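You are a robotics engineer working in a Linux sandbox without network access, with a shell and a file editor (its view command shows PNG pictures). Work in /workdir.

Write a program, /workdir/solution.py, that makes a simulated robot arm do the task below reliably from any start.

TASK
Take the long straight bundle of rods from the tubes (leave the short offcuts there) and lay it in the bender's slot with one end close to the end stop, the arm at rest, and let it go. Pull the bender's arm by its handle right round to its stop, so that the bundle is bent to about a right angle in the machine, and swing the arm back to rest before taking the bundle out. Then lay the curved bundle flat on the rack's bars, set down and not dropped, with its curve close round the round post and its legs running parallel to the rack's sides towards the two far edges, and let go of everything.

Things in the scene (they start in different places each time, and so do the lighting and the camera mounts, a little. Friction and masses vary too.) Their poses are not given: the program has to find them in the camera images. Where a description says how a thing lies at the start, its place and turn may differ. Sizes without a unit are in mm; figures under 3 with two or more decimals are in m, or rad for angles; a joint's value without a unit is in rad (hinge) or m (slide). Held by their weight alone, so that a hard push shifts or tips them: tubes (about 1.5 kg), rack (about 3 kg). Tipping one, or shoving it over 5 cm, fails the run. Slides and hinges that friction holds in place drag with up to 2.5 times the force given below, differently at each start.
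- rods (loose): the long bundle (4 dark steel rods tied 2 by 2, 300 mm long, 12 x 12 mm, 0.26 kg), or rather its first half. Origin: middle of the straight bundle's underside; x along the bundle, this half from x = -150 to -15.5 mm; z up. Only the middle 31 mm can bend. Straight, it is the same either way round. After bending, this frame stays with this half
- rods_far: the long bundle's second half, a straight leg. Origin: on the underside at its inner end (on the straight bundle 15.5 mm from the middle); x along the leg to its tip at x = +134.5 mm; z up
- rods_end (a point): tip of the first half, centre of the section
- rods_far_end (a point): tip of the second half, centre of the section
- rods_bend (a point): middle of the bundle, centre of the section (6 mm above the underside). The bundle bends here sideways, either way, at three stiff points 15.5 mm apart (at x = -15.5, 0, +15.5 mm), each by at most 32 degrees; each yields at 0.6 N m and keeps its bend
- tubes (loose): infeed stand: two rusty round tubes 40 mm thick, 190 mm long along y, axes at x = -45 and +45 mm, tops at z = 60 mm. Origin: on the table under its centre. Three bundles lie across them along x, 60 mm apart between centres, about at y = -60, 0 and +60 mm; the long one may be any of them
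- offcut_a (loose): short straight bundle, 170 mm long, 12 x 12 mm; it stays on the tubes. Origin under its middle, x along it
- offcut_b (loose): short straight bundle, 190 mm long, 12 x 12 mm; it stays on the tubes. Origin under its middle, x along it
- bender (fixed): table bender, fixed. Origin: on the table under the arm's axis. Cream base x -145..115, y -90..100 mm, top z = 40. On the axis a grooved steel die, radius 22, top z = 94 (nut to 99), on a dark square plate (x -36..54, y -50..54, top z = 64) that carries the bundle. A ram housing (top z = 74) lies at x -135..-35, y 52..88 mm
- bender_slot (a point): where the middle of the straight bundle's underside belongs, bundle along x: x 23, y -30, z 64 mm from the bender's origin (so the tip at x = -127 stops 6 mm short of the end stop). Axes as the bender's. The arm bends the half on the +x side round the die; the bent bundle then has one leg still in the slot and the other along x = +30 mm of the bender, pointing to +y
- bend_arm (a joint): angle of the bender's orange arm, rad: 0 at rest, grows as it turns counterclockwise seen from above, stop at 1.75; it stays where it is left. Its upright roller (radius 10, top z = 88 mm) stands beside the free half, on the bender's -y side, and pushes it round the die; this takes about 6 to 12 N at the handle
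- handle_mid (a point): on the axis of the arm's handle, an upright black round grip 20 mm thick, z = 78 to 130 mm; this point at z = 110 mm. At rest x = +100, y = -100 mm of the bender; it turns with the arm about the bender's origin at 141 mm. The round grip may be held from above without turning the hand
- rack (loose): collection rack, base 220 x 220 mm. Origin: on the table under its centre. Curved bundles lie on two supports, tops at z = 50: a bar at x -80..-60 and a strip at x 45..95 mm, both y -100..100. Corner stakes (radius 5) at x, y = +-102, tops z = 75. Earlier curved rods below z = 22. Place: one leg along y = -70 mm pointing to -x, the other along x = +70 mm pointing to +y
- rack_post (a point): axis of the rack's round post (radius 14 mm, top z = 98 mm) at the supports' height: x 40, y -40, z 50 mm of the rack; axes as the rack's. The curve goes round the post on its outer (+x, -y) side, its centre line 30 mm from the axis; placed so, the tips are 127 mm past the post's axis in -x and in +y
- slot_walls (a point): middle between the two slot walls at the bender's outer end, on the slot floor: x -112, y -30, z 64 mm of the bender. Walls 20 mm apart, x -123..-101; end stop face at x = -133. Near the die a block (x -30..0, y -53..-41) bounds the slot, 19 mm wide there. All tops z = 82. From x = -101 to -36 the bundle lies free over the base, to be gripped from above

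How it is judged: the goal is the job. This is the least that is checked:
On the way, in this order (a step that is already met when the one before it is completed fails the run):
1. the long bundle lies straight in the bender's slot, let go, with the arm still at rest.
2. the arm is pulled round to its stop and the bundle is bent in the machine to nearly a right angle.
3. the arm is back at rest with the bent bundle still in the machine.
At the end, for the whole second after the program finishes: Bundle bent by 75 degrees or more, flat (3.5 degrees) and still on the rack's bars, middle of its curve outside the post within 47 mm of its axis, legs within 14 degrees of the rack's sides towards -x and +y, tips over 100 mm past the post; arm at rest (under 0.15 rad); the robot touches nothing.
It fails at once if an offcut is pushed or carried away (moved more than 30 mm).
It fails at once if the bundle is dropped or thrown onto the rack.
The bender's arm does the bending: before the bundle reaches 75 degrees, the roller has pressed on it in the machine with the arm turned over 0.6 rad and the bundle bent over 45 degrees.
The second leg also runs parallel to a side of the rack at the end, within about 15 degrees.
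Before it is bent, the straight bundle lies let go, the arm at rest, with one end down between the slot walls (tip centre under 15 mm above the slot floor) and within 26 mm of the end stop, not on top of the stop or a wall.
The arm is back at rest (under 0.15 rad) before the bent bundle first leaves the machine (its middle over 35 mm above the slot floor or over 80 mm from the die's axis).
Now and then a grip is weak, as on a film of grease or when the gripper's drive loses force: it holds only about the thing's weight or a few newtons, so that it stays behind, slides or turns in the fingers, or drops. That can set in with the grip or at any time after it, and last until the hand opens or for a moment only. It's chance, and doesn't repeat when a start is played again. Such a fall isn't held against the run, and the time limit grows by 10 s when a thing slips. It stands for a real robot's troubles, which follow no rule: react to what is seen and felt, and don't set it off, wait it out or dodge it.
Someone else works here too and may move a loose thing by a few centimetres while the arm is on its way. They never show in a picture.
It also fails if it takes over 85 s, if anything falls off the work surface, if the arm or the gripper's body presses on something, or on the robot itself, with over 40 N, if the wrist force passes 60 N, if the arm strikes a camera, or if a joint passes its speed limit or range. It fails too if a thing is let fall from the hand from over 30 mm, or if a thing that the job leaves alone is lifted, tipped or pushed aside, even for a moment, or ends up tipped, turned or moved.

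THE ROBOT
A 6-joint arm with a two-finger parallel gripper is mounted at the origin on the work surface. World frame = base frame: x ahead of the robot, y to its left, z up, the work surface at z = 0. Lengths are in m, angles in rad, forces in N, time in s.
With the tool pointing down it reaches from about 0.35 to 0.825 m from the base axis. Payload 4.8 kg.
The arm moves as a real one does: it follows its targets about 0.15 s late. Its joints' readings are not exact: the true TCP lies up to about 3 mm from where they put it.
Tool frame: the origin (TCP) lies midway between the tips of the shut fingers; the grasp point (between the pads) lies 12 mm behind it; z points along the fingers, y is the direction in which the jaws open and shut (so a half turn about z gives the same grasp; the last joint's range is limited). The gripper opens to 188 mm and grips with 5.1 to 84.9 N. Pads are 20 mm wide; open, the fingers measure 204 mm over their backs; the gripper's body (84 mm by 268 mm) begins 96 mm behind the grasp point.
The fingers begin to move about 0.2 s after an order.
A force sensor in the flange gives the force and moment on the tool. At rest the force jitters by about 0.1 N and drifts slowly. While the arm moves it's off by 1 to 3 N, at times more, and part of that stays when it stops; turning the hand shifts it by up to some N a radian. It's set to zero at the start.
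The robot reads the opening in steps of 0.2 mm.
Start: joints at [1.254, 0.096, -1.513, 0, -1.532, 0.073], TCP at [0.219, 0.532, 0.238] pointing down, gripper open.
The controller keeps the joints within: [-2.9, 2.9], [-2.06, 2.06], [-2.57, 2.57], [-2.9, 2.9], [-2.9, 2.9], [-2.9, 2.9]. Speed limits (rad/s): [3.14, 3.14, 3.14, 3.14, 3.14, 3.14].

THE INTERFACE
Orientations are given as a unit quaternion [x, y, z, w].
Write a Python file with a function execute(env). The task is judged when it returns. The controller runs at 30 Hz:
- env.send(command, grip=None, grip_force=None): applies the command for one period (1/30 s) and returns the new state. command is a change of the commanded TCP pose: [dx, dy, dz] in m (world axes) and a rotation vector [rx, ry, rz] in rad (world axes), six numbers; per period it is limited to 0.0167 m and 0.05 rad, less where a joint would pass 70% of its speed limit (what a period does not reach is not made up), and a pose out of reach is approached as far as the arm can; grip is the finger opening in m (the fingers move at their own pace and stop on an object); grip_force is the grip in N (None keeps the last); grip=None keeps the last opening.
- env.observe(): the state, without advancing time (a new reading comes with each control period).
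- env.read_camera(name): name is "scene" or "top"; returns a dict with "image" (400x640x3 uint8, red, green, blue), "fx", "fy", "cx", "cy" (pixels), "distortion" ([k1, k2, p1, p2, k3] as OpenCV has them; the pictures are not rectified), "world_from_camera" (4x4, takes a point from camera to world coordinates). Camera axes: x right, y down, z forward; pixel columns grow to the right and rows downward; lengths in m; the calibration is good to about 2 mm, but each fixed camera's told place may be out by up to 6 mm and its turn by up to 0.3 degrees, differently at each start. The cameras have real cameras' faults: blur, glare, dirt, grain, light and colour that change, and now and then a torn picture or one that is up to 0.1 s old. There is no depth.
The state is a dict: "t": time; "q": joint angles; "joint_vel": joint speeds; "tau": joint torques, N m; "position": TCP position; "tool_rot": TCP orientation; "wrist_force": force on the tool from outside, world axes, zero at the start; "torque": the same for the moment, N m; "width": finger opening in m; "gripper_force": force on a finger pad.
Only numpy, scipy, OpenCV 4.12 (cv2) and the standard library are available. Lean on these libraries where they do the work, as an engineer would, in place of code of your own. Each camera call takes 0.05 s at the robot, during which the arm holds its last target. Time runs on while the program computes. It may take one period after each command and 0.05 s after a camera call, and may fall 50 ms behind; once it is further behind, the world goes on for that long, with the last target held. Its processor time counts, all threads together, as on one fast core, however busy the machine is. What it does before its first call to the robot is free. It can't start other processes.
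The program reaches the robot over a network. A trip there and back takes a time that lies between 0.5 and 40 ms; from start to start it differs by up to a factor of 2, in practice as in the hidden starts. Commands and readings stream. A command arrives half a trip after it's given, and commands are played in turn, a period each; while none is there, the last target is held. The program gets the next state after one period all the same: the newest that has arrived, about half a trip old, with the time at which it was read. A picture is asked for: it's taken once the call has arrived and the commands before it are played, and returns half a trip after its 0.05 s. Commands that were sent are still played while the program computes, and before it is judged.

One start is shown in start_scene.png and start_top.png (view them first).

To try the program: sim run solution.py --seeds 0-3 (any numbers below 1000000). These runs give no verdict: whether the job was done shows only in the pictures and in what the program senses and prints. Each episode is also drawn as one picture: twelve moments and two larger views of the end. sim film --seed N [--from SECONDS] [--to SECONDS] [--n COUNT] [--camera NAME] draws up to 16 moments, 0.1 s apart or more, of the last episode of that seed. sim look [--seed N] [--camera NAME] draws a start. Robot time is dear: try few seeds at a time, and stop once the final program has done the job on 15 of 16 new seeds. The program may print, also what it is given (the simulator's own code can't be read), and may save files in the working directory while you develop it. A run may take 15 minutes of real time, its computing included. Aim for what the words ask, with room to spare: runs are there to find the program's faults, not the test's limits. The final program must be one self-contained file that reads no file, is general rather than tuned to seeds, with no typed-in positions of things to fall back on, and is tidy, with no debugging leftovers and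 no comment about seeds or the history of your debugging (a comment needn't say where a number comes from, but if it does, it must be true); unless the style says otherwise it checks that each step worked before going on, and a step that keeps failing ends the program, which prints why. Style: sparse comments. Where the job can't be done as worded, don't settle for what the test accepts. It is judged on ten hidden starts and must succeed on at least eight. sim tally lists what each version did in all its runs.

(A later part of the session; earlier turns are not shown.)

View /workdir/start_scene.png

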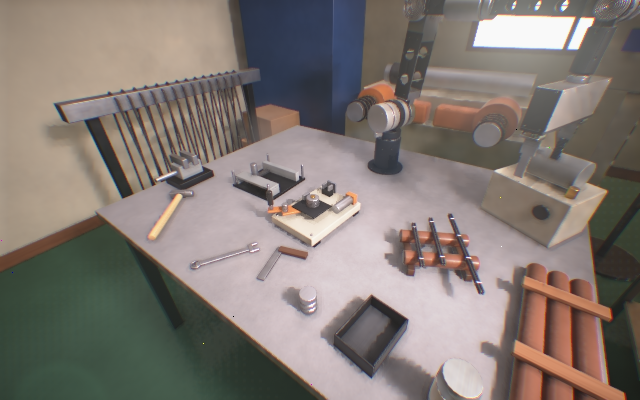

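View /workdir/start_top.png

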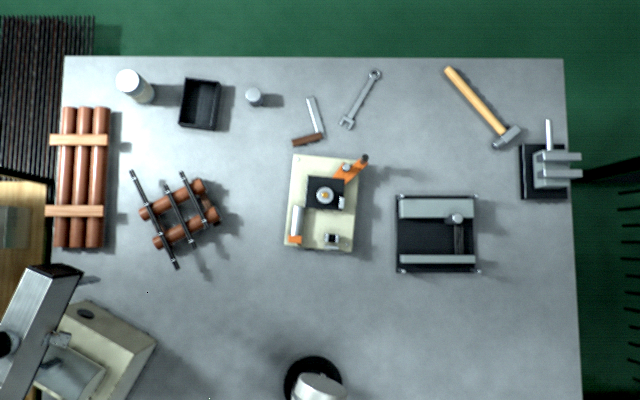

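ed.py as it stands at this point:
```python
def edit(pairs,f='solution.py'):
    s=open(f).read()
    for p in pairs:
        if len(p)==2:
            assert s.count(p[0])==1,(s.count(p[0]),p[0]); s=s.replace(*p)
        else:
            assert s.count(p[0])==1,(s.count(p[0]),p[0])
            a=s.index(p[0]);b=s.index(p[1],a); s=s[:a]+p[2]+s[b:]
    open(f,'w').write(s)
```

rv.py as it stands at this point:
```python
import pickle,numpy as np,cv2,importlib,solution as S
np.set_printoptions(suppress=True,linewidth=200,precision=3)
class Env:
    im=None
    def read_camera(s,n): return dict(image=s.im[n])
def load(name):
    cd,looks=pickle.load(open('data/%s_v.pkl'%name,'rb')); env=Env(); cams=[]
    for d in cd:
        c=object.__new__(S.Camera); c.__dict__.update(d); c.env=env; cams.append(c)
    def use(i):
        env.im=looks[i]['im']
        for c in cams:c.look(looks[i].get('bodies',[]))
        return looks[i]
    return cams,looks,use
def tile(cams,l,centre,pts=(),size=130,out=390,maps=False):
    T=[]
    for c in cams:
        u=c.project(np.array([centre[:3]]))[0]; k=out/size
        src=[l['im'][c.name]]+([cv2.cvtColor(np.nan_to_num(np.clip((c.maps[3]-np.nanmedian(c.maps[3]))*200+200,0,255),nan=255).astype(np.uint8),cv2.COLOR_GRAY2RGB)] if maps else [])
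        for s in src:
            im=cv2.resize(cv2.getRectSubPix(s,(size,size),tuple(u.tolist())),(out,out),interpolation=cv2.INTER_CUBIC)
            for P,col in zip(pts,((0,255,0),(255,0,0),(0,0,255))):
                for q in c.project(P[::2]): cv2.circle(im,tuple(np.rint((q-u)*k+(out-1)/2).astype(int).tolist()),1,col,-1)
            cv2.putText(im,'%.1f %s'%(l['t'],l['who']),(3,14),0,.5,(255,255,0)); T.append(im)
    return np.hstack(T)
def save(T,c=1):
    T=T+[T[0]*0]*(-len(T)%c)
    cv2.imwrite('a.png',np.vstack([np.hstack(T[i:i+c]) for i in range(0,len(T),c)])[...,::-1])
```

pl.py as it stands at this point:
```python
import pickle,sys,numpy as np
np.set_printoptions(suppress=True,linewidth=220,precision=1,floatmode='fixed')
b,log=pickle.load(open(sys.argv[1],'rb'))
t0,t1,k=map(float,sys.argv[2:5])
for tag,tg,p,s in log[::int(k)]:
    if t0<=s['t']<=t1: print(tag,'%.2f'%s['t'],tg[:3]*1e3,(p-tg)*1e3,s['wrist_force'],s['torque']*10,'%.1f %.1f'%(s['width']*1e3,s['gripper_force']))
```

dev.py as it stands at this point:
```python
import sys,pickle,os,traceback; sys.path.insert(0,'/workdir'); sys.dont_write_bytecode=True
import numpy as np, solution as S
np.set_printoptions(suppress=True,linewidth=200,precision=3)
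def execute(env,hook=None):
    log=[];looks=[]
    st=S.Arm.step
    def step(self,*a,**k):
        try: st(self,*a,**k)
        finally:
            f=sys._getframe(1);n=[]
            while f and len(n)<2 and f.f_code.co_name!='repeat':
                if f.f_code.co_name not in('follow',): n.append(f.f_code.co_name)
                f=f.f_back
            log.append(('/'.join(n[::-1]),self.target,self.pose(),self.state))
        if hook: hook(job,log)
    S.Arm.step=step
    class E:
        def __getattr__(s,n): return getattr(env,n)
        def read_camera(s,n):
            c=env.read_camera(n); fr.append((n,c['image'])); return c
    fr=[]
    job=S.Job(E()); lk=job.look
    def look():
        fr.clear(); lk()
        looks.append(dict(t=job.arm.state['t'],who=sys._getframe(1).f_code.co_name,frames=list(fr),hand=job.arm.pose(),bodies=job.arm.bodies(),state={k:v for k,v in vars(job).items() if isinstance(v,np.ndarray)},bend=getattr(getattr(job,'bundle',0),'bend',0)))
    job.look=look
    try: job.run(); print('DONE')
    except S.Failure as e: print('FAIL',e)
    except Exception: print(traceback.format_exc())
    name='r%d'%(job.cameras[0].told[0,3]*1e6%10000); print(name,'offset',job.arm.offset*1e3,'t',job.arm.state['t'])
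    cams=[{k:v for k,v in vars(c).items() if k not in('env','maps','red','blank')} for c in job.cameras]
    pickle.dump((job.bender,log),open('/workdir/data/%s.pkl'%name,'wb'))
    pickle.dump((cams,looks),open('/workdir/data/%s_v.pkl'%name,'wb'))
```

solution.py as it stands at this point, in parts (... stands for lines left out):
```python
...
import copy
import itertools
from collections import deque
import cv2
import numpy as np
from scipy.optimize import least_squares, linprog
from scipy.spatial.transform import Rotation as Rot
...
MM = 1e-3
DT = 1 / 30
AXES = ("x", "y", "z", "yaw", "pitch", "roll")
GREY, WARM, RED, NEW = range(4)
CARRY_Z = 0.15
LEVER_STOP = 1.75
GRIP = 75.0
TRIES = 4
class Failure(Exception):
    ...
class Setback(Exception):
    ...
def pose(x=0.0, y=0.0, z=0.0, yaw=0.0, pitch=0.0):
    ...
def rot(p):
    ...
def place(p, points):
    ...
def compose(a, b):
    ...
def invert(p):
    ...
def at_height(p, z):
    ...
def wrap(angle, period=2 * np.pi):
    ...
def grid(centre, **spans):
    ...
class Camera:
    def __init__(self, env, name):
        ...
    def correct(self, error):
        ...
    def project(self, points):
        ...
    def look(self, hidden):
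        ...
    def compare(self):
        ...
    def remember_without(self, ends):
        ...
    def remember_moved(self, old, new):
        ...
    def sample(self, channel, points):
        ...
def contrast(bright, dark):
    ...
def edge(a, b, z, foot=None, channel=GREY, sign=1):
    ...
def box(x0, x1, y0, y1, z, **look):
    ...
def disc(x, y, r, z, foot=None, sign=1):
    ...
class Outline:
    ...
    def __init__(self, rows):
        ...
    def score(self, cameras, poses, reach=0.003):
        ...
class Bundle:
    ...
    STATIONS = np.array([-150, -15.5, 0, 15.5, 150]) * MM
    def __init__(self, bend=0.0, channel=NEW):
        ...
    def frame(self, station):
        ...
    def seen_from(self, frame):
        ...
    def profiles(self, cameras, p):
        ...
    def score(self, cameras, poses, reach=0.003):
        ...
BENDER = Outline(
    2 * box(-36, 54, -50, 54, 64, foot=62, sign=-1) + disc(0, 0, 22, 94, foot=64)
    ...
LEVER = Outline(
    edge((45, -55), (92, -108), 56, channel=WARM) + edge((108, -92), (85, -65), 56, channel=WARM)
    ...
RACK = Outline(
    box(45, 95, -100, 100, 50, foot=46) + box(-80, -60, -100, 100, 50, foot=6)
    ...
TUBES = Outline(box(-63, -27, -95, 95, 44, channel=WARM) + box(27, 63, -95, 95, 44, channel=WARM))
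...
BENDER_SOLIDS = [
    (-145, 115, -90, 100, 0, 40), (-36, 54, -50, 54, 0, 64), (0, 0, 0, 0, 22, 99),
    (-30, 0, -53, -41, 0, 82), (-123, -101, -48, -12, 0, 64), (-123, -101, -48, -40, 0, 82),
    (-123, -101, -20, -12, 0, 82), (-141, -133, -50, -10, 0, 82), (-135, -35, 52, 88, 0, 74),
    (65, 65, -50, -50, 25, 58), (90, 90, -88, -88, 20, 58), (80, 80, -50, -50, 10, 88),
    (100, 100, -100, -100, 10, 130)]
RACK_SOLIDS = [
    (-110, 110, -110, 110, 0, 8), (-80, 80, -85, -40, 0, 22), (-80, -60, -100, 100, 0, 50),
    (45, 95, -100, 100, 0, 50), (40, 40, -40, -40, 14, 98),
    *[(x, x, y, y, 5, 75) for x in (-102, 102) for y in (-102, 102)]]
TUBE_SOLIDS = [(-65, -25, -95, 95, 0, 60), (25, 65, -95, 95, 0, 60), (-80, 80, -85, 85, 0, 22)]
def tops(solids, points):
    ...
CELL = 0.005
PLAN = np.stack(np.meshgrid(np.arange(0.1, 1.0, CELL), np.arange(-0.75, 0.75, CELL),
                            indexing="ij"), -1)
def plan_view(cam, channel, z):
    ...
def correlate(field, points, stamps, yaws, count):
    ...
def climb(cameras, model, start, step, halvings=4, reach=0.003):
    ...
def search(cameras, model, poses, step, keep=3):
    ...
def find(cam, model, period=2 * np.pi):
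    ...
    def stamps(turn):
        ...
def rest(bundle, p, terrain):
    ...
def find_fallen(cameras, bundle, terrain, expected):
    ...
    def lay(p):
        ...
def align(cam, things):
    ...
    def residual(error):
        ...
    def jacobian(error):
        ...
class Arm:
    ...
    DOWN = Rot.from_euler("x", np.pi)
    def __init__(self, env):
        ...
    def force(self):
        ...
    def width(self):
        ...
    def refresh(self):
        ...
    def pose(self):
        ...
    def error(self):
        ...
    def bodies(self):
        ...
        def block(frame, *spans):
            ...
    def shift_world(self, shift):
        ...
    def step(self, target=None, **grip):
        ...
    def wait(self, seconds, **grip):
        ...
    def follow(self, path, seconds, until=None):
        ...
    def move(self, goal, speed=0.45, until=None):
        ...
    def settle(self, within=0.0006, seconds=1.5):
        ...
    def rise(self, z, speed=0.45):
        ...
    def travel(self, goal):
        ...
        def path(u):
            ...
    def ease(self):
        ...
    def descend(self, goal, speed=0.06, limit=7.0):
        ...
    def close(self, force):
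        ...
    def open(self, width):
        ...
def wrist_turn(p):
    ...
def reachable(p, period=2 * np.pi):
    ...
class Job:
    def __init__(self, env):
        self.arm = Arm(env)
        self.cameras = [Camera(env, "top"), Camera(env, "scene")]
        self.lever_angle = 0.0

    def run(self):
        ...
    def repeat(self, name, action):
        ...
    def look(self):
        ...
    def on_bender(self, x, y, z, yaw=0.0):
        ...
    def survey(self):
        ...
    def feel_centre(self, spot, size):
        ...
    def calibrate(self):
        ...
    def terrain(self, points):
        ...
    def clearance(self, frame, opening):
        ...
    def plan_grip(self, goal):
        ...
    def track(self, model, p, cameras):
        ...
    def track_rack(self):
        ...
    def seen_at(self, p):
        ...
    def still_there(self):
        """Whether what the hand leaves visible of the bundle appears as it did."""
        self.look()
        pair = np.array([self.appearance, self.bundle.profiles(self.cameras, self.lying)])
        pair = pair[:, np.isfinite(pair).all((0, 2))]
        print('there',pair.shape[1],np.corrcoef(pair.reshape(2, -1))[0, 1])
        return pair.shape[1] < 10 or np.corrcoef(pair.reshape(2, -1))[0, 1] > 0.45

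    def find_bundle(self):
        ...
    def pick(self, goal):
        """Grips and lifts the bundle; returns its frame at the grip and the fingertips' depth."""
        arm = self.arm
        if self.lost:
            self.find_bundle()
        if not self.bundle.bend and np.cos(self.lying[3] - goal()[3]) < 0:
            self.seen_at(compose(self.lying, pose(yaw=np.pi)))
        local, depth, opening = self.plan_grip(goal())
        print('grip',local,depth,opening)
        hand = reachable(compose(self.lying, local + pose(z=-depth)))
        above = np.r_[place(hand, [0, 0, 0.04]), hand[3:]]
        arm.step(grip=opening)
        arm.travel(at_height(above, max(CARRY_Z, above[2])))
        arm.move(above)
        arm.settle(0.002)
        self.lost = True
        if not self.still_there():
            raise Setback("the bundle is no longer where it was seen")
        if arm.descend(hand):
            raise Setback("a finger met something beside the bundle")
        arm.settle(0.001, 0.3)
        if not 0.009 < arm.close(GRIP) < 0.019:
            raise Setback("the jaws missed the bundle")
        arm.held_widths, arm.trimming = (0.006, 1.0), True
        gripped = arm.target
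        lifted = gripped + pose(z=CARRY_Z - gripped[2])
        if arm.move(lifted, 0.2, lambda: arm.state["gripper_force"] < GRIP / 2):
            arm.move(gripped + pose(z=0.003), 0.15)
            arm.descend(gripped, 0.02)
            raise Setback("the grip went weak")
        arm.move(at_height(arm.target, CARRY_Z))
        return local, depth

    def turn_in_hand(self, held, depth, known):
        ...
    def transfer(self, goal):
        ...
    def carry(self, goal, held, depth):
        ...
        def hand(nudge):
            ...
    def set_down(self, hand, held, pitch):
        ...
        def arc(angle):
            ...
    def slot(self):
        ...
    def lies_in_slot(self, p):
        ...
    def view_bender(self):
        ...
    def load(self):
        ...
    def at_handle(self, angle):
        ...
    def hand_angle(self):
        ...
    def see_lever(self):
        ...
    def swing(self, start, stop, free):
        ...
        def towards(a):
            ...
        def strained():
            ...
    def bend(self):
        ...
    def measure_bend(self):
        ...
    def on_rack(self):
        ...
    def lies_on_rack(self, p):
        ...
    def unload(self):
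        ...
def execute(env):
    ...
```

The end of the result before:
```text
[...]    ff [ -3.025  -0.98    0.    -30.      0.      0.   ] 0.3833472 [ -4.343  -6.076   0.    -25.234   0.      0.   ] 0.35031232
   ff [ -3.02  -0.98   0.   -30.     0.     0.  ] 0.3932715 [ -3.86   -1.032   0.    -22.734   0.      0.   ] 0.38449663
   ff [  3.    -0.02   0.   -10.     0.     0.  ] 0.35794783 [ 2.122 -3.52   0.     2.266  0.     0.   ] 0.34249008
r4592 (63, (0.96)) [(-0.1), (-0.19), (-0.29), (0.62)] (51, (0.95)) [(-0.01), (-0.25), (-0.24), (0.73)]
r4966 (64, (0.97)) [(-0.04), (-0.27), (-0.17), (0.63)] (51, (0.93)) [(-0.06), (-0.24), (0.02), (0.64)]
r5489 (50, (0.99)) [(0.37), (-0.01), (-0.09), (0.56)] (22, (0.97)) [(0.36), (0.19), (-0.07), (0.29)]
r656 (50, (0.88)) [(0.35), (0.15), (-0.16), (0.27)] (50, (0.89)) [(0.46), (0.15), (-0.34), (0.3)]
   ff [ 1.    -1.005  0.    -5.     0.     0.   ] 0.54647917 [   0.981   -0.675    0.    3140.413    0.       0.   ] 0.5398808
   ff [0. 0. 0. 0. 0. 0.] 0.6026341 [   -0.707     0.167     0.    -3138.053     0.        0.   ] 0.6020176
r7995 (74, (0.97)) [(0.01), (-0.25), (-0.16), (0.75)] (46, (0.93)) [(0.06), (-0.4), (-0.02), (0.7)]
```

```bash
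cd /workdir; python3 - <<'E'
from ed import edit
edit([
("[0, 1] > 0.45","[0, 1] > 0.7"),
("        if not self.still_there():\n            raise","        # A doubt has just been settled by a clear look, so it is not raised twice running.\n        self.doubted = not self.doubted and not self.still_there()\n        if self.doubted:\n            raise"),
("        self.lever_angle = 0.0\n","        self.lost = self.doubted = False\n"),
])
edit([("def execute(env,hook=None):","def execute(env,hook=None,fault=None):\n    F=dict(t0=None,done=False)"),
("        def read_camera(s,n):",'''        def send(s,c,grip=None,grip_force=None):
            if fault and not F['done']:
                ph,delay,mode,dur=fault; a=job.arm; t=a.state['t']
                cur=None if not a.held_widths else 'handle' if a.held_widths[1]<.5 else 'bent' if job.bundle.bend else 'straight'
                if cur==ph and F['t0'] is None: F['t0']=t+delay
                if F['t0'] is not None and t>=F['t0']:
                    if not F.get('on'): F['on']=1; print('INJECT',fault,t,a.pose())
                    if grip or t>F['t0']+dur: F['done']=True; return env.send(c,grip=grip or 0.0,grip_force=grip_force or 75)
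                    if mode=='open': return env.send(c,grip=.04)
                    st=dict(env.send(c,grip_force=5.1))
                    if mode=='grease': st['gripper_force']=75
                    return st
            return env.send(c,grip=grip,grip_force=grip_force)
        def read_camera(s,n):''')],'dev.py')
E
cat > inj.sh <<'E'
# inj.sh seed phase delay mode dur
printf "import sys; sys.path.insert(0,'/workdir')\nimport dev\ndef execute(env): dev.execute(env,fault=('$2',$3,'$4',$5))\n" > inj_$1.py
sim run inj_$1.py --seeds $1 | grep -v '^    stand\|^    lever\|^1 run'
E
sh inj.sh 8 straight 2.9 open 9; sh inj.sh 3 bent 2.4 open 9;  sh inj.sh 10 bent 1.0 grease 0.25; sh inj.sh 11 handle 1.8 open 9
```

```text
seed 8: ran (73.69 s, 1.44 s of it while the program computed)
  peaks (forces smoothed over 0.04 s; joint_speed as a share of its limit): {'wrist_N': 30.8, 'joint_speed': 0.43}
  printed:
    grip [0.01 0.   0.   0.   0.   0.  ] 0.004000000000000005 0.044
    there 39 0.9797223310426469
    hand 20.0 [0.1 0.  0.5 0.  5.  0. ] 0.27 0.31 0.011122 75.03389351359715
    hand 21.7 [ -0.1  -0.    1.   -0.  -25.   -0. ] 0.39 0.39 0.011122 75.0333164871023
    INJECT ('straight', 2.9, 'open', 9) 21.675 [ 0.549  0.044  0.15   0.073  0.002 -0.   ]
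    down True [ 0.36  -0.347 -2.055 -0.376  0.546 -0.533]
    0.23003714
    slot -129.99005010374955 -30.439962666895 70.0
    swing 1.7484276067047198 1.8033333333333323 [13.197 -6.168 -5.843] 0.019256
    swing 0.0007218357597820191 -0.053333333333333344 [12.829 12.172 -3.043] 0.019256
    bent 74.0 [ 20.453 -35.427  70.    -43.125   0.      0.   ] 0.24400249
    38.1 s, bending the bundle: the bundle is not bent far enough
    swing 1.7485963005830365 1.8233333333333321 [12.336 -4.58  -4.403] 0.019256
    swing 0.0010940211275024536 -0.06666666666666668 [10.789  9.975 -3.133] 0.019256
    bent 76.0 [ 20.509 -33.435  70.    -31.875   0.      0.   ] 0.23175675
    49.2 s, bending the bundle: the bundle is not bent far enough
    swing 1.7488427019845323 1.8233333333333321 [13.264 -5.382 -4.156] 0.019256
    swing 0.0010951754594986651 -0.06666666666666668 [10.708  9.286 -3.44 ] 0.019256
    bent 78.0 [ 20.47  -34.681  70.    -35.625   0.      0.   ] 0.21308127
    60.8 s, bending the bundle: the bundle is not bent far enough
    swing 1.748719652355909 1.8233333333333321 [12.59  -6.37  -4.623] 0.019256
    swing 0.0012188810779653059 -0.06666666666666668 [10.438  7.614 -3.143] 0.019256
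    bent 74.0 [ 20.445 -32.445  70.    -16.875   0.      0.   ] 0.24760604
    72.0 s, bending the bundle: the bundle is not bent far enough
    FAIL bending the bundle failed 4 times
    r5489 offset [ 1.719 -2.146  2.283] t 72.0417
seed 8 drawn, picture: /workdir/pics/film_27_8.png
seed 3: ran (57.48 s, 1.95 s of it while the program computed)
  peaks (forces smoothed over 0.04 s; joint_speed as a share of its limit): {'wrist_N': 33.75, 'joint_speed': 0.53}; upsets: ['rack was moved 25 mm at 4.6 s']
  printed:
    grip [0.01 0.   0.   0.   0.   0.  ] 0.003999999999999991 0.044
    there 52 0.966736578867278
    hand 21.4 [ -0.1   0.    2.7  -0.  -40.   -0. ] 0.29 0.33 0.011122 75.02034723420238
    hand 24.1 [-0.1  0.  -1.5  0.  -7.5  0. ] 0.18 0.18 0.011122 75.0200936319402
    down True [ 0.057 -0.024 -0.664  0.003  0.585 -0.45 ]
    0.6981045
    slot -118.48653143805898 -28.66755863494462 69.99999999999997
    swing 1.749364905719763 1.8233333333333321 [24.46   4.133 -8.162] 0.019422
    swing 0.0014929949492711314 -0.046666666666666676 [10.677 11.286 -1.413] 0.019256
    bent 92.0 [ 20.246 -31.196  70.    -13.125   0.      0.   ] 0.52428234
    grip [-0.07  0.    0.    0.    0.    0.  ] 0.012 0.044
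    there 42 0.9460361085234231
    hand 46.8 [-0.1  0.  -0.7 -0.  25.   0. ] 0.25 0.25 0.011453999999999999 73.7974215473514
    INJECT ('bent', 2.4, 'open', 9) 47.6333 [ 0.469 -0.254  0.151  0.009 -0.     0.001]
    hand 48.5 [ -0.3  -0.   -0.4   0.  575.    0. ] 0.1 0.01 0.040006 0.0
    early 0.05107286295333102
    found [ 0.503 -0.373  0.056 -0.031  0.     0.   ] 0.5652485
    final [-127.638  -29.942] [ 20.402 -28.903] [ 30.008 118.829] [-0.046 -0.012] [0. 0.]
    DONE
    r7995 offset [ 2.081 -3.936  2.269] t 55.5333
seed 3 drawn, picture: /workdir/pics/film_28_3.png
seed 10: ran (58.89 s, 2.21 s of it while the program computed)
  peaks (forces smoothed over 0.04 s; joint_speed as a share of its limit): {'wrist_N': 28.82, 'joint_speed': 0.43}
  printed:
    grip [0.01 0.   0.   0.   0.   0.  ] 0.004000000000000005 0.044
    there 71 0.9698549159170023
    hand 20.5 [  0.1  -0.   -4.5  -0.  -30.    0. ] 0.42 0.41 0.011122 74.99493874329346
    hand 23.0 [ 0.   0.   2.5  0.  22.5 -0. ] 0.16 0.17 0.011122 74.99506959604332
    down True [ 0.063  0.114  0.044  0.17   0.392 -0.799]
    0.5998335
    slot -128.9995312502441 -30.57500039062488 70.0
    swing 1.7478098607242516 1.8299999999999987 [18.691  3.834 -3.853] 0.019256
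    swing 0.0010031138985562293 -0.06000000000000001 [10.175  6.731 -2.992] 0.019256
    bent 96.00000000000001 [ 32.007 -27.98   70.     28.125   0.      0.   ] 0.5205736
    grip [-0.085  0.     0.     0.     0.     0.   ] 0.012 0.044
    there 46 0.9322777418700416
    INJECT ('bent', 1.0, 'grease', 0.25) 45.0333 [ 0.538  0.019  0.144 -0.057  0.001 -0.003]
    hand 45.6 [ -2.2  -0.   -7.9  -0.  467.5  -0. ] 0.13 0.03 0.015106 5.079722747491928
    hand 48.2 [ -1.7   0.   -2.2  -0.  550.    0. ] 0.08 0.1 0.01328 74.7190179896188
    early 0.04457609102845832
    down True [-0.229 -0.337  0.738 -0.666  1.03   0.547]
    found [ 0.466 -0.311  0.056 -0.158  0.     0.   ] 0.4052166
    final [-131.131   -9.336] [ 16.498 -17.827] [ 25.938 129.744] [-0.113 -0.008] [0. 0.]
    DONE
    r343 offset [ 2.016 -0.474  2.295] t 56.9167
seed 10 drawn, picture: /workdir/pics/film_29_10.png
seed 11: ran (62.23 s, 1.84 s of it while the program computed)
  peaks (forces smoothed over 0.04 s; joint_speed as a share of its limit): {'wrist_N': 25.88, 'joint_speed': 0.51}
  printed:
    grip [0.01 0.   0.   0.   0.   0.  ] 0.004000000000000005 0.044
    there 42 0.9942612907741593
    hand 20.5 [-0.   0.   1.  -0.   2.5 -0. ] 0.3 0.29 0.011122 74.98244855931262
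    hand 22.1 [  -0.3   -0.     7.2    0.  -120.     0. ] 0.09 0.11 0.011122 74.98248834977858
    down True [ 0.074 -0.185 -0.27   0.432  0.341 -0.229]
    0.44879806
    slot -122.49953744163768 -28.82748866163048 70.0
    INJECT ('handle', 1.8, 'open', 9) 31.725 [ 0.692  0.01   0.101  0.246 -0.     0.003]
    35.3 s, bending the bundle: the grip was lost
    swing 1.747337249061197 1.8366666666666653 [18.713  2.807 -4.093] 0.019256
    swing 0.0005570253323887719 -0.07333333333333335 [ 8.599 11.6   -1.861] 0.019256
    bent 94.0 [ 27.247 -27.506  70.     16.875   0.      0.   ] 0.35556903
    grip [-0.08  0.    0.    0.    0.    0.  ] 0.012 0.044
    there 40 0.9947112754128139
    hand 51.3 [-0.1  0.   2.   0.  45.   0. ] 0.28 0.29 0.011453999999999999 74.99991416931152
    hand 53.0 [ 0.  0. -3.  0.  0. -0.] 0.3 0.3 0.011453999999999999 74.99993205070496
    early 0.008194500628866216
    down True [-0.304  0.312  1.036  0.856  1.554 -0.39 ]
    found [0.512 0.205 0.056 0.028 0.    0.   ] 0.30441213
    final [-126.944  -19.328] [ 20.999 -21.48 ] [ 28.947 126.266] [-0.069  0.001] [0. 0.]
    DONE
    r498 offset [-6.194 -1.889  2.286] t 60.3333
seed 11 drawn, picture: /workdir/pics/film_30_11.png
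```

```bash
cd /workdir; python3 - <<'E'
from rv import *
T=[]
cams,looks,use=load('r5489')
for i in (4,5):
    l=use(i);T.append(tile(cams,l,l['state']['bender'],[],maps=True,out=390))
cams,looks,use=load('r343')
for i,l in enumerate(looks):
  if l['t']>45:
    use(i);T.append(tile(cams,l,l['hand'] if l['who']=='carry' else l['state']['rack'],[],maps=True,out=390))
save(T)
E
python3 pl.py data/r343.pkl 44.9 56 5
```

View /workdir/a.png

```text
carry/settle 44.90 [538.8  21.7 150.0] [-0.2 -3.5 -7.2 -1.0  1.1 -2.9] [ -4.2   4.0 -16.3] [-1.8  2.1  0.3] 11.5 75.0
carry/settle 45.07 [538.8  21.7 150.0] [-0.3 -2.8 -5.4  0.0  0.8 -2.7] [ -4.4   4.7 -17.3] [-1.3  2.1  0.1] 12.1 75.0
transfer/carry 45.77 [538.8  21.7 150.0] [ 2.2  0.3 -1.2 -0.0 -5.6  0.3] [ -3.2   3.0 -16.4] [-2.1  1.8  0.5] 13.3 74.8
rise/move 45.94 [538.8  21.7 167.0] [ -0.9   0.0 -16.8  -2.0   2.9  -0.8] [ -3.8   3.3 -18.8] [-2.0  1.9  0.4] 13.3 74.7
rise/move 46.11 [538.8  21.7 188.9] [ -0.9   0.1 -20.1  -1.5   3.3  -0.8] [ -4.1   4.2 -17.7] [-1.6  2.0  0.3] 13.3 74.7
carry/travel 46.27 [537.9  11.8 189.7] [ 1.4 10.1 -3.8  1.7 -1.4 -0.0] [ -4.0   4.0 -15.6] [-1.8  1.8  0.5] 13.3 74.7
carry/travel 46.44 [532.9 -26.2 189.7] [ 5.5 36.0 -0.6 13.0 -1.7  1.7] [ -3.6   6.3 -17.4] [0.4 2.1 0.5] 13.3 74.7
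carry/travel 46.61 [519.5 -85.3 189.7] [ 17.2  56.0   3.0  18.3 -10.0   2.2] [ -2.6   6.1 -16.7] [-0.3  1.8  0.4] 13.3 74.7
carry/travel 46.77 [ 494.5 -153.4  189.7] [ 30.6  64.3   2.4  20.0 -12.3   0.9] [ -2.2   4.6 -16.3] [-1.0  1.1  0.0] 13.3 74.7
carry/travel 46.94 [ 460.2 -217.3  189.7] [39.9 60.7  1.0 16.3 -6.1  0.1] [ -2.5   4.3 -17.7] [-2.1  1.6  0.2] 13.3 74.7
carry/travel 47.11 [ 424.4 -266.9  189.7] [41.6 46.7  0.1  7.5 -1.7  0.6] [ -3.5   3.8 -17.7] [-2.3  1.6  0.1] 13.3 74.7
carry/travel 47.27 [ 397.4 -297.2  189.7] [33.2 28.0 -0.2  1.3  0.5  1.3] [ -4.4   4.3 -17.3] [-2.7  2.5  0.4] 13.3 74.7
carry/travel 47.44 [ 387.4 -307.3  189.7] [17.7  9.5 -0.1 -3.0  1.4  1.4] [ -5.9   2.4 -17.4] [-3.8  3.5  0.2] 13.3 74.7
carry/settle 47.61 [ 387.4 -307.3  189.7] [ 6.8  1.7 -0.1 -4.2  6.2  4.3] [ -4.0   4.2 -17.0] [-2.3  2.9  0.6] 13.3 74.7
carry/settle 47.77 [ 387.4 -307.3  189.7] [ 4.5  1.1 -0.2 -3.4  6.0  4.4] [ -3.8   4.5 -16.4] [-1.9  2.0  0.2] 13.3 74.7
set_down/move 48.48 [ 394.4 -308.0  189.7] [-4.9  1.4 -0.2 -1.5  1.9  2.3] [ -4.1   4.6 -17.1] [-1.9  2.3  0.2] 13.3 74.7
set_down/move 48.65 [ 396.7 -308.2  182.9] [-4.3  1.3  5.7 -1.4  3.0  2.9] [ -3.4   4.1 -17.4] [-1.5  1.7  0.2] 13.3 74.7
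set_down/move 48.82 [ 396.7 -308.2  153.1] [ 1.0 -1.2 28.3 -1.2 -7.3 -3.0] [ -3.9   4.1 -14.7] [-1.8  1.6  0.0] 13.3 74.7
set_down/move 48.98 [ 396.7 -308.2  135.7] [ 1.9 -1.4 18.7 -1.0 -7.3 -2.9] [ -4.0   4.5 -18.1] [-1.9  2.4  0.2] 13.3 74.7
set_down/settle 49.15 [ 396.7 -308.2  135.7] [ 3.9 -0.5  5.9  7.9 -9.1 -3.6] [ -2.5   3.6 -14.2] [ 0.5 -4.4  0.3] 13.3 74.7
set_down/settle 49.32 [ 396.7 -308.2  135.7] [ 4.9  1.8  4.1 10.7 -7.2 -2.5] [ -3.2   4.7 -12.4] [ 1.3 -3.9  0.3] 13.3 74.7
set_down/settle 49.48 [ 396.7 -308.2  135.7] [ 3.7  2.2  1.9  6.1 -3.9 -0.7] [ -0.4   6.0 -11.1] [  4.8 -10.7   0.6] 13.1 74.8
set_down/settle 49.65 [ 396.7 -308.2  135.7] [ 1.6  1.2 -0.4  2.7 -1.3  1.4] [ 2.0  7.8 -9.0] [ 12.3 -17.8   1.7] 12.9 74.8
set_down/settle 49.82 [ 396.7 -308.2  135.7] [ 0.4  0.2 -0.8 -0.1 -0.3  1.5] [ 1.5  8.2 -8.8] [ 10.8 -14.5   1.2] 12.9 74.8
set_down/settle 49.98 [ 396.7 -308.2  135.7] [-0.2 -0.0 -1.1 -0.6  0.5  1.4] [ 1.1  9.1 -9.1] [ 11.6 -15.8   1.5] 12.9 74.9
set_down/settle 50.15 [ 396.7 -308.2  135.7] [-0.3 -0.3 -1.1 -1.0  0.8  0.8] [ 1.2  9.2 -9.4] [ 12.5 -15.7   1.7] 12.9 74.9
set_down/settle 50.32 [ 396.7 -308.2  135.7] [-0.4 -0.4 -1.0 -1.3  1.0  0.5] [ 1.3  9.2 -9.4] [ 12.6 -15.4   1.8] 12.9 74.9
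set_down/settle 50.48 [ 396.7 -308.2  135.7] [-0.4 -0.4 -1.0 -1.3  1.0  0.5] [ 1.0  9.2 -9.3] [ 12.5 -15.4   1.8] 12.9 74.9
set_down/descend 50.65 [ 396.7 -308.2  129.8] [-0.4 -0.4  4.8 -1.3  1.0  0.5] [ 1.1  9.4 -9.3] [ 12.4 -15.7   1.7] 12.9 74.9
set_down/descend 50.82 [ 396.7 -308.2  122.5] [-1.5 -1.1  8.3 -1.1  2.4 -2.3] [-1.6  6.2 -8.5] [ 6.6 -9.9  1.0] 12.3 74.8
set_down/descend 50.98 [ 396.7 -308.2  115.1] [ -1.6  -2.0   7.2 -11.1   2.1  -4.0] [  0.1   2.9 -16.8] [ -2.7 -12.7  -1.3] 11.8 75.0
set_down/descend 51.15 [ 396.7 -308.2  107.8] [-2.2 -1.5  6.4 -6.6  4.7 -2.9] [  1.5   3.3 -15.6] [ -2.3 -12.3  -1.1] 11.8 75.0
set_down/descend 51.32 [ 396.7 -308.2  100.4] [-2.9 -1.8  6.0 -2.1  5.6 -2.3] [  0.2   3.9 -15.4] [ -2.2 -11.7  -1.1] 11.8 75.0
set_down/descend 51.48 [ 396.7 -308.2   93.1] [-2.6 -1.8  5.9 -0.0  4.7 -2.1] [  0.1   3.5 -15.7] [-2.9 -8.2 -1.0] 11.8 75.0
set_down/descend 51.65 [ 396.7 -308.2   88.7] [-2.3 -0.8  3.0 -0.0  3.5  0.7] [ -3.2   3.5 -13.5] [ 1.4 -0.7  0.2] 11.6 74.5
set_down/wait 51.82 [ 396.7 -308.2   88.7] [-2.0 -0.3 -1.2 -2.0  2.7  2.0] [ -2.8   4.7 -17.0] [-2.8  0.5 -1.2] 11.8 37.5
set_down/wait 51.98 [ 396.7 -308.2   88.7] [-2.4 -0.2 -1.9 -3.2  3.5  2.3] [ -3.8   4.1 -16.4] [-1.6  2.7  0.5] 11.8 37.5
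carry/set_down 52.15 [ 396.5 -308.2   88.4] [-1.6  0.0 -1.6 -4.3  2.8  1.8] [ -3.1   4.1 -16.1] [-1.8  2.8  0.4] 11.8 37.5
carry/set_down 52.32 [ 395.6 -308.1   86.5] [-0.0 -0.3 -0.0 -3.9  0.8  0.8] [ -3.1   3.8 -16.1] [-2.1  2.3  0.4] 11.8 37.5
carry/set_down 52.48 [ 394.1 -308.0   83.0] [ 0.6  0.1  0.8 -0.9  1.1  1.0] [ -3.7   3.8 -16.6] [-1.8  2.3  0.5] 11.8 37.5
carry/set_down 52.65 [ 392.3 -307.8   78.2] [ 2.1 -0.2  3.1  3.1 -1.1 -0.4] [-4.8  4.3 -9.0] [-0.4  0.0  0.3] 11.8 37.5
carry/set_down 52.82 [ 390.5 -307.6   72.4] [ 1.7 -0.5  4.5  7.4 -0.9 -0.2] [-5.1  4.8 -9.2] [-0.2 -0.1  0.4] 11.8 37.5
carry/set_down 52.98 [ 389.1 -307.5   66.3] [ 0.9 -0.3  6.0  4.8 -0.4  0.1] [ -4.6   4.3 -10.2] [ 0.5 -0.5  0.8] 11.8 37.5
carry/set_down 53.15 [ 388.1 -307.4   60.4] [0.0 0.1 6.6 1.5 0.3 0.5] [ -4.6   4.8 -10.2] [ 0.0 -0.3  0.8] 11.8 37.5
carry/set_down 53.32 [ 387.6 -307.3   55.2] [-0.5  0.2  5.9 -0.2  0.6  0.7] [ -5.1   4.8 -10.2] [ 0.1 -0.3  0.7] 11.8 37.5
carry/set_down 53.48 [ 387.4 -307.3   51.4] [-0.9  0.3  4.6 -0.6  0.7  0.7] [-5.1  5.7 -9.7] [-0.3 -0.2  0.6] 11.8 37.5
carry/set_down 53.65 [ 387.4 -307.3   49.4] [-1.0  0.3  3.1 -0.8  0.7  0.7] [ -5.5   4.9 -10.7] [-0.3 -0.5  0.6] 11.8 37.5
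set_down/descend 53.82 [ 387.4 -307.3   48.5] [-1.1  0.3  2.0 -0.9  0.7  0.7] [ -4.8   4.8 -11.3] [-0.1 -0.6  0.7] 11.8 37.5
set_down/descend 53.98 [ 387.4 -307.3   46.0] [-0.9  0.2  3.2 -0.9  0.6  0.6] [ -5.5   5.0 -10.8] [ 0.1 -0.5  0.6] 11.8 37.5
set_down/descend 54.15 [ 387.4 -307.3   43.5] [-0.6  0.0  3.3 -0.8  0.7  0.7] [ -4.7   4.6 -10.9] [ 0.3 -0.4  0.9] 11.8 37.5
set_down/descend 54.32 [ 387.4 -307.3   41.0] [-0.5 -0.1  3.8 -0.8  1.3  0.9] [-5.4  5.6 -7.6] [0.5 0.5 0.8] 11.8 37.5
transfer/open 54.48 [ 387.4 -307.3   44.8] [-0.1 -0.5 -0.0 -0.6  0.7  0.3] [-6.2  6.3  0.9] [3.0 2.6 1.1] 11.8 37.5
transfer/open 54.65 [ 387.4 -307.3   44.8] [ 0.4 -0.5 -2.0 -2.5 -1.1  0.1] [ -4.1   4.4 -18.2] [-0.5  0.7  0.0] 17.1 0.0
rise/move 54.82 [ 387.4 -307.3   47.9] [ 0.4 -0.7 -4.0 -2.3 -1.0 -0.3] [ -4.2   5.1 -11.5] [-0.9  1.5  0.0] 20.9 0.0
rise/move 54.98 [ 387.4 -307.3   79.4] [ -2.3   1.2 -32.8  -2.5   5.4   3.4] [ -4.1   4.2 -17.0] [-0.6  1.5  0.5] 20.9 0.0
rise/move 55.15 [ 387.4 -307.3  123.7] [ -4.0   2.3 -45.7  -2.3  11.8   6.7] [ -4.0   3.6 -15.0] [-1.0  1.5  0.5] 21.1 0.0
rise/move 55.32 [ 387.4 -307.3  149.2] [ -0.5   0.0 -30.3  -2.3   3.1   2.0] [ -3.5   4.2 -14.4] [-0.9  1.3  0.3] 21.1 0.0
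find_bundle/travel 55.48 [ 378.5 -313.5  156.5] [  9.7   5.3 -16.0  -0.1  -2.2  -0.7] [ -3.2   4.1 -14.0] [-0.5  0.8  0.6] 21.1 0.0
find_bundle/travel 55.65 [ 344.3 -334.8  180.9] [ 34.6  19.3 -28.3   8.4  -6.4  -2.5] [ -3.3   4.4 -15.4] [-0.3  0.3  0.1] 21.1 0.0
find_bundle/travel 55.82 [ 291.9 -360.1  217.2] [ 52.0  23.2 -38.9   6.0  -3.8  -1.5] [ -3.3   4.6 -15.0] [-0.8  0.8  0.2] 21.1 0.0
find_bundle/travel 55.98 [ 235.4 -378.7  255.5] [ 57.3  17.0 -41.0   1.5  -2.0  -0.8] [ -3.2   3.2 -14.9] [-1.1  0.9  0.4] 21.1 0.0
```

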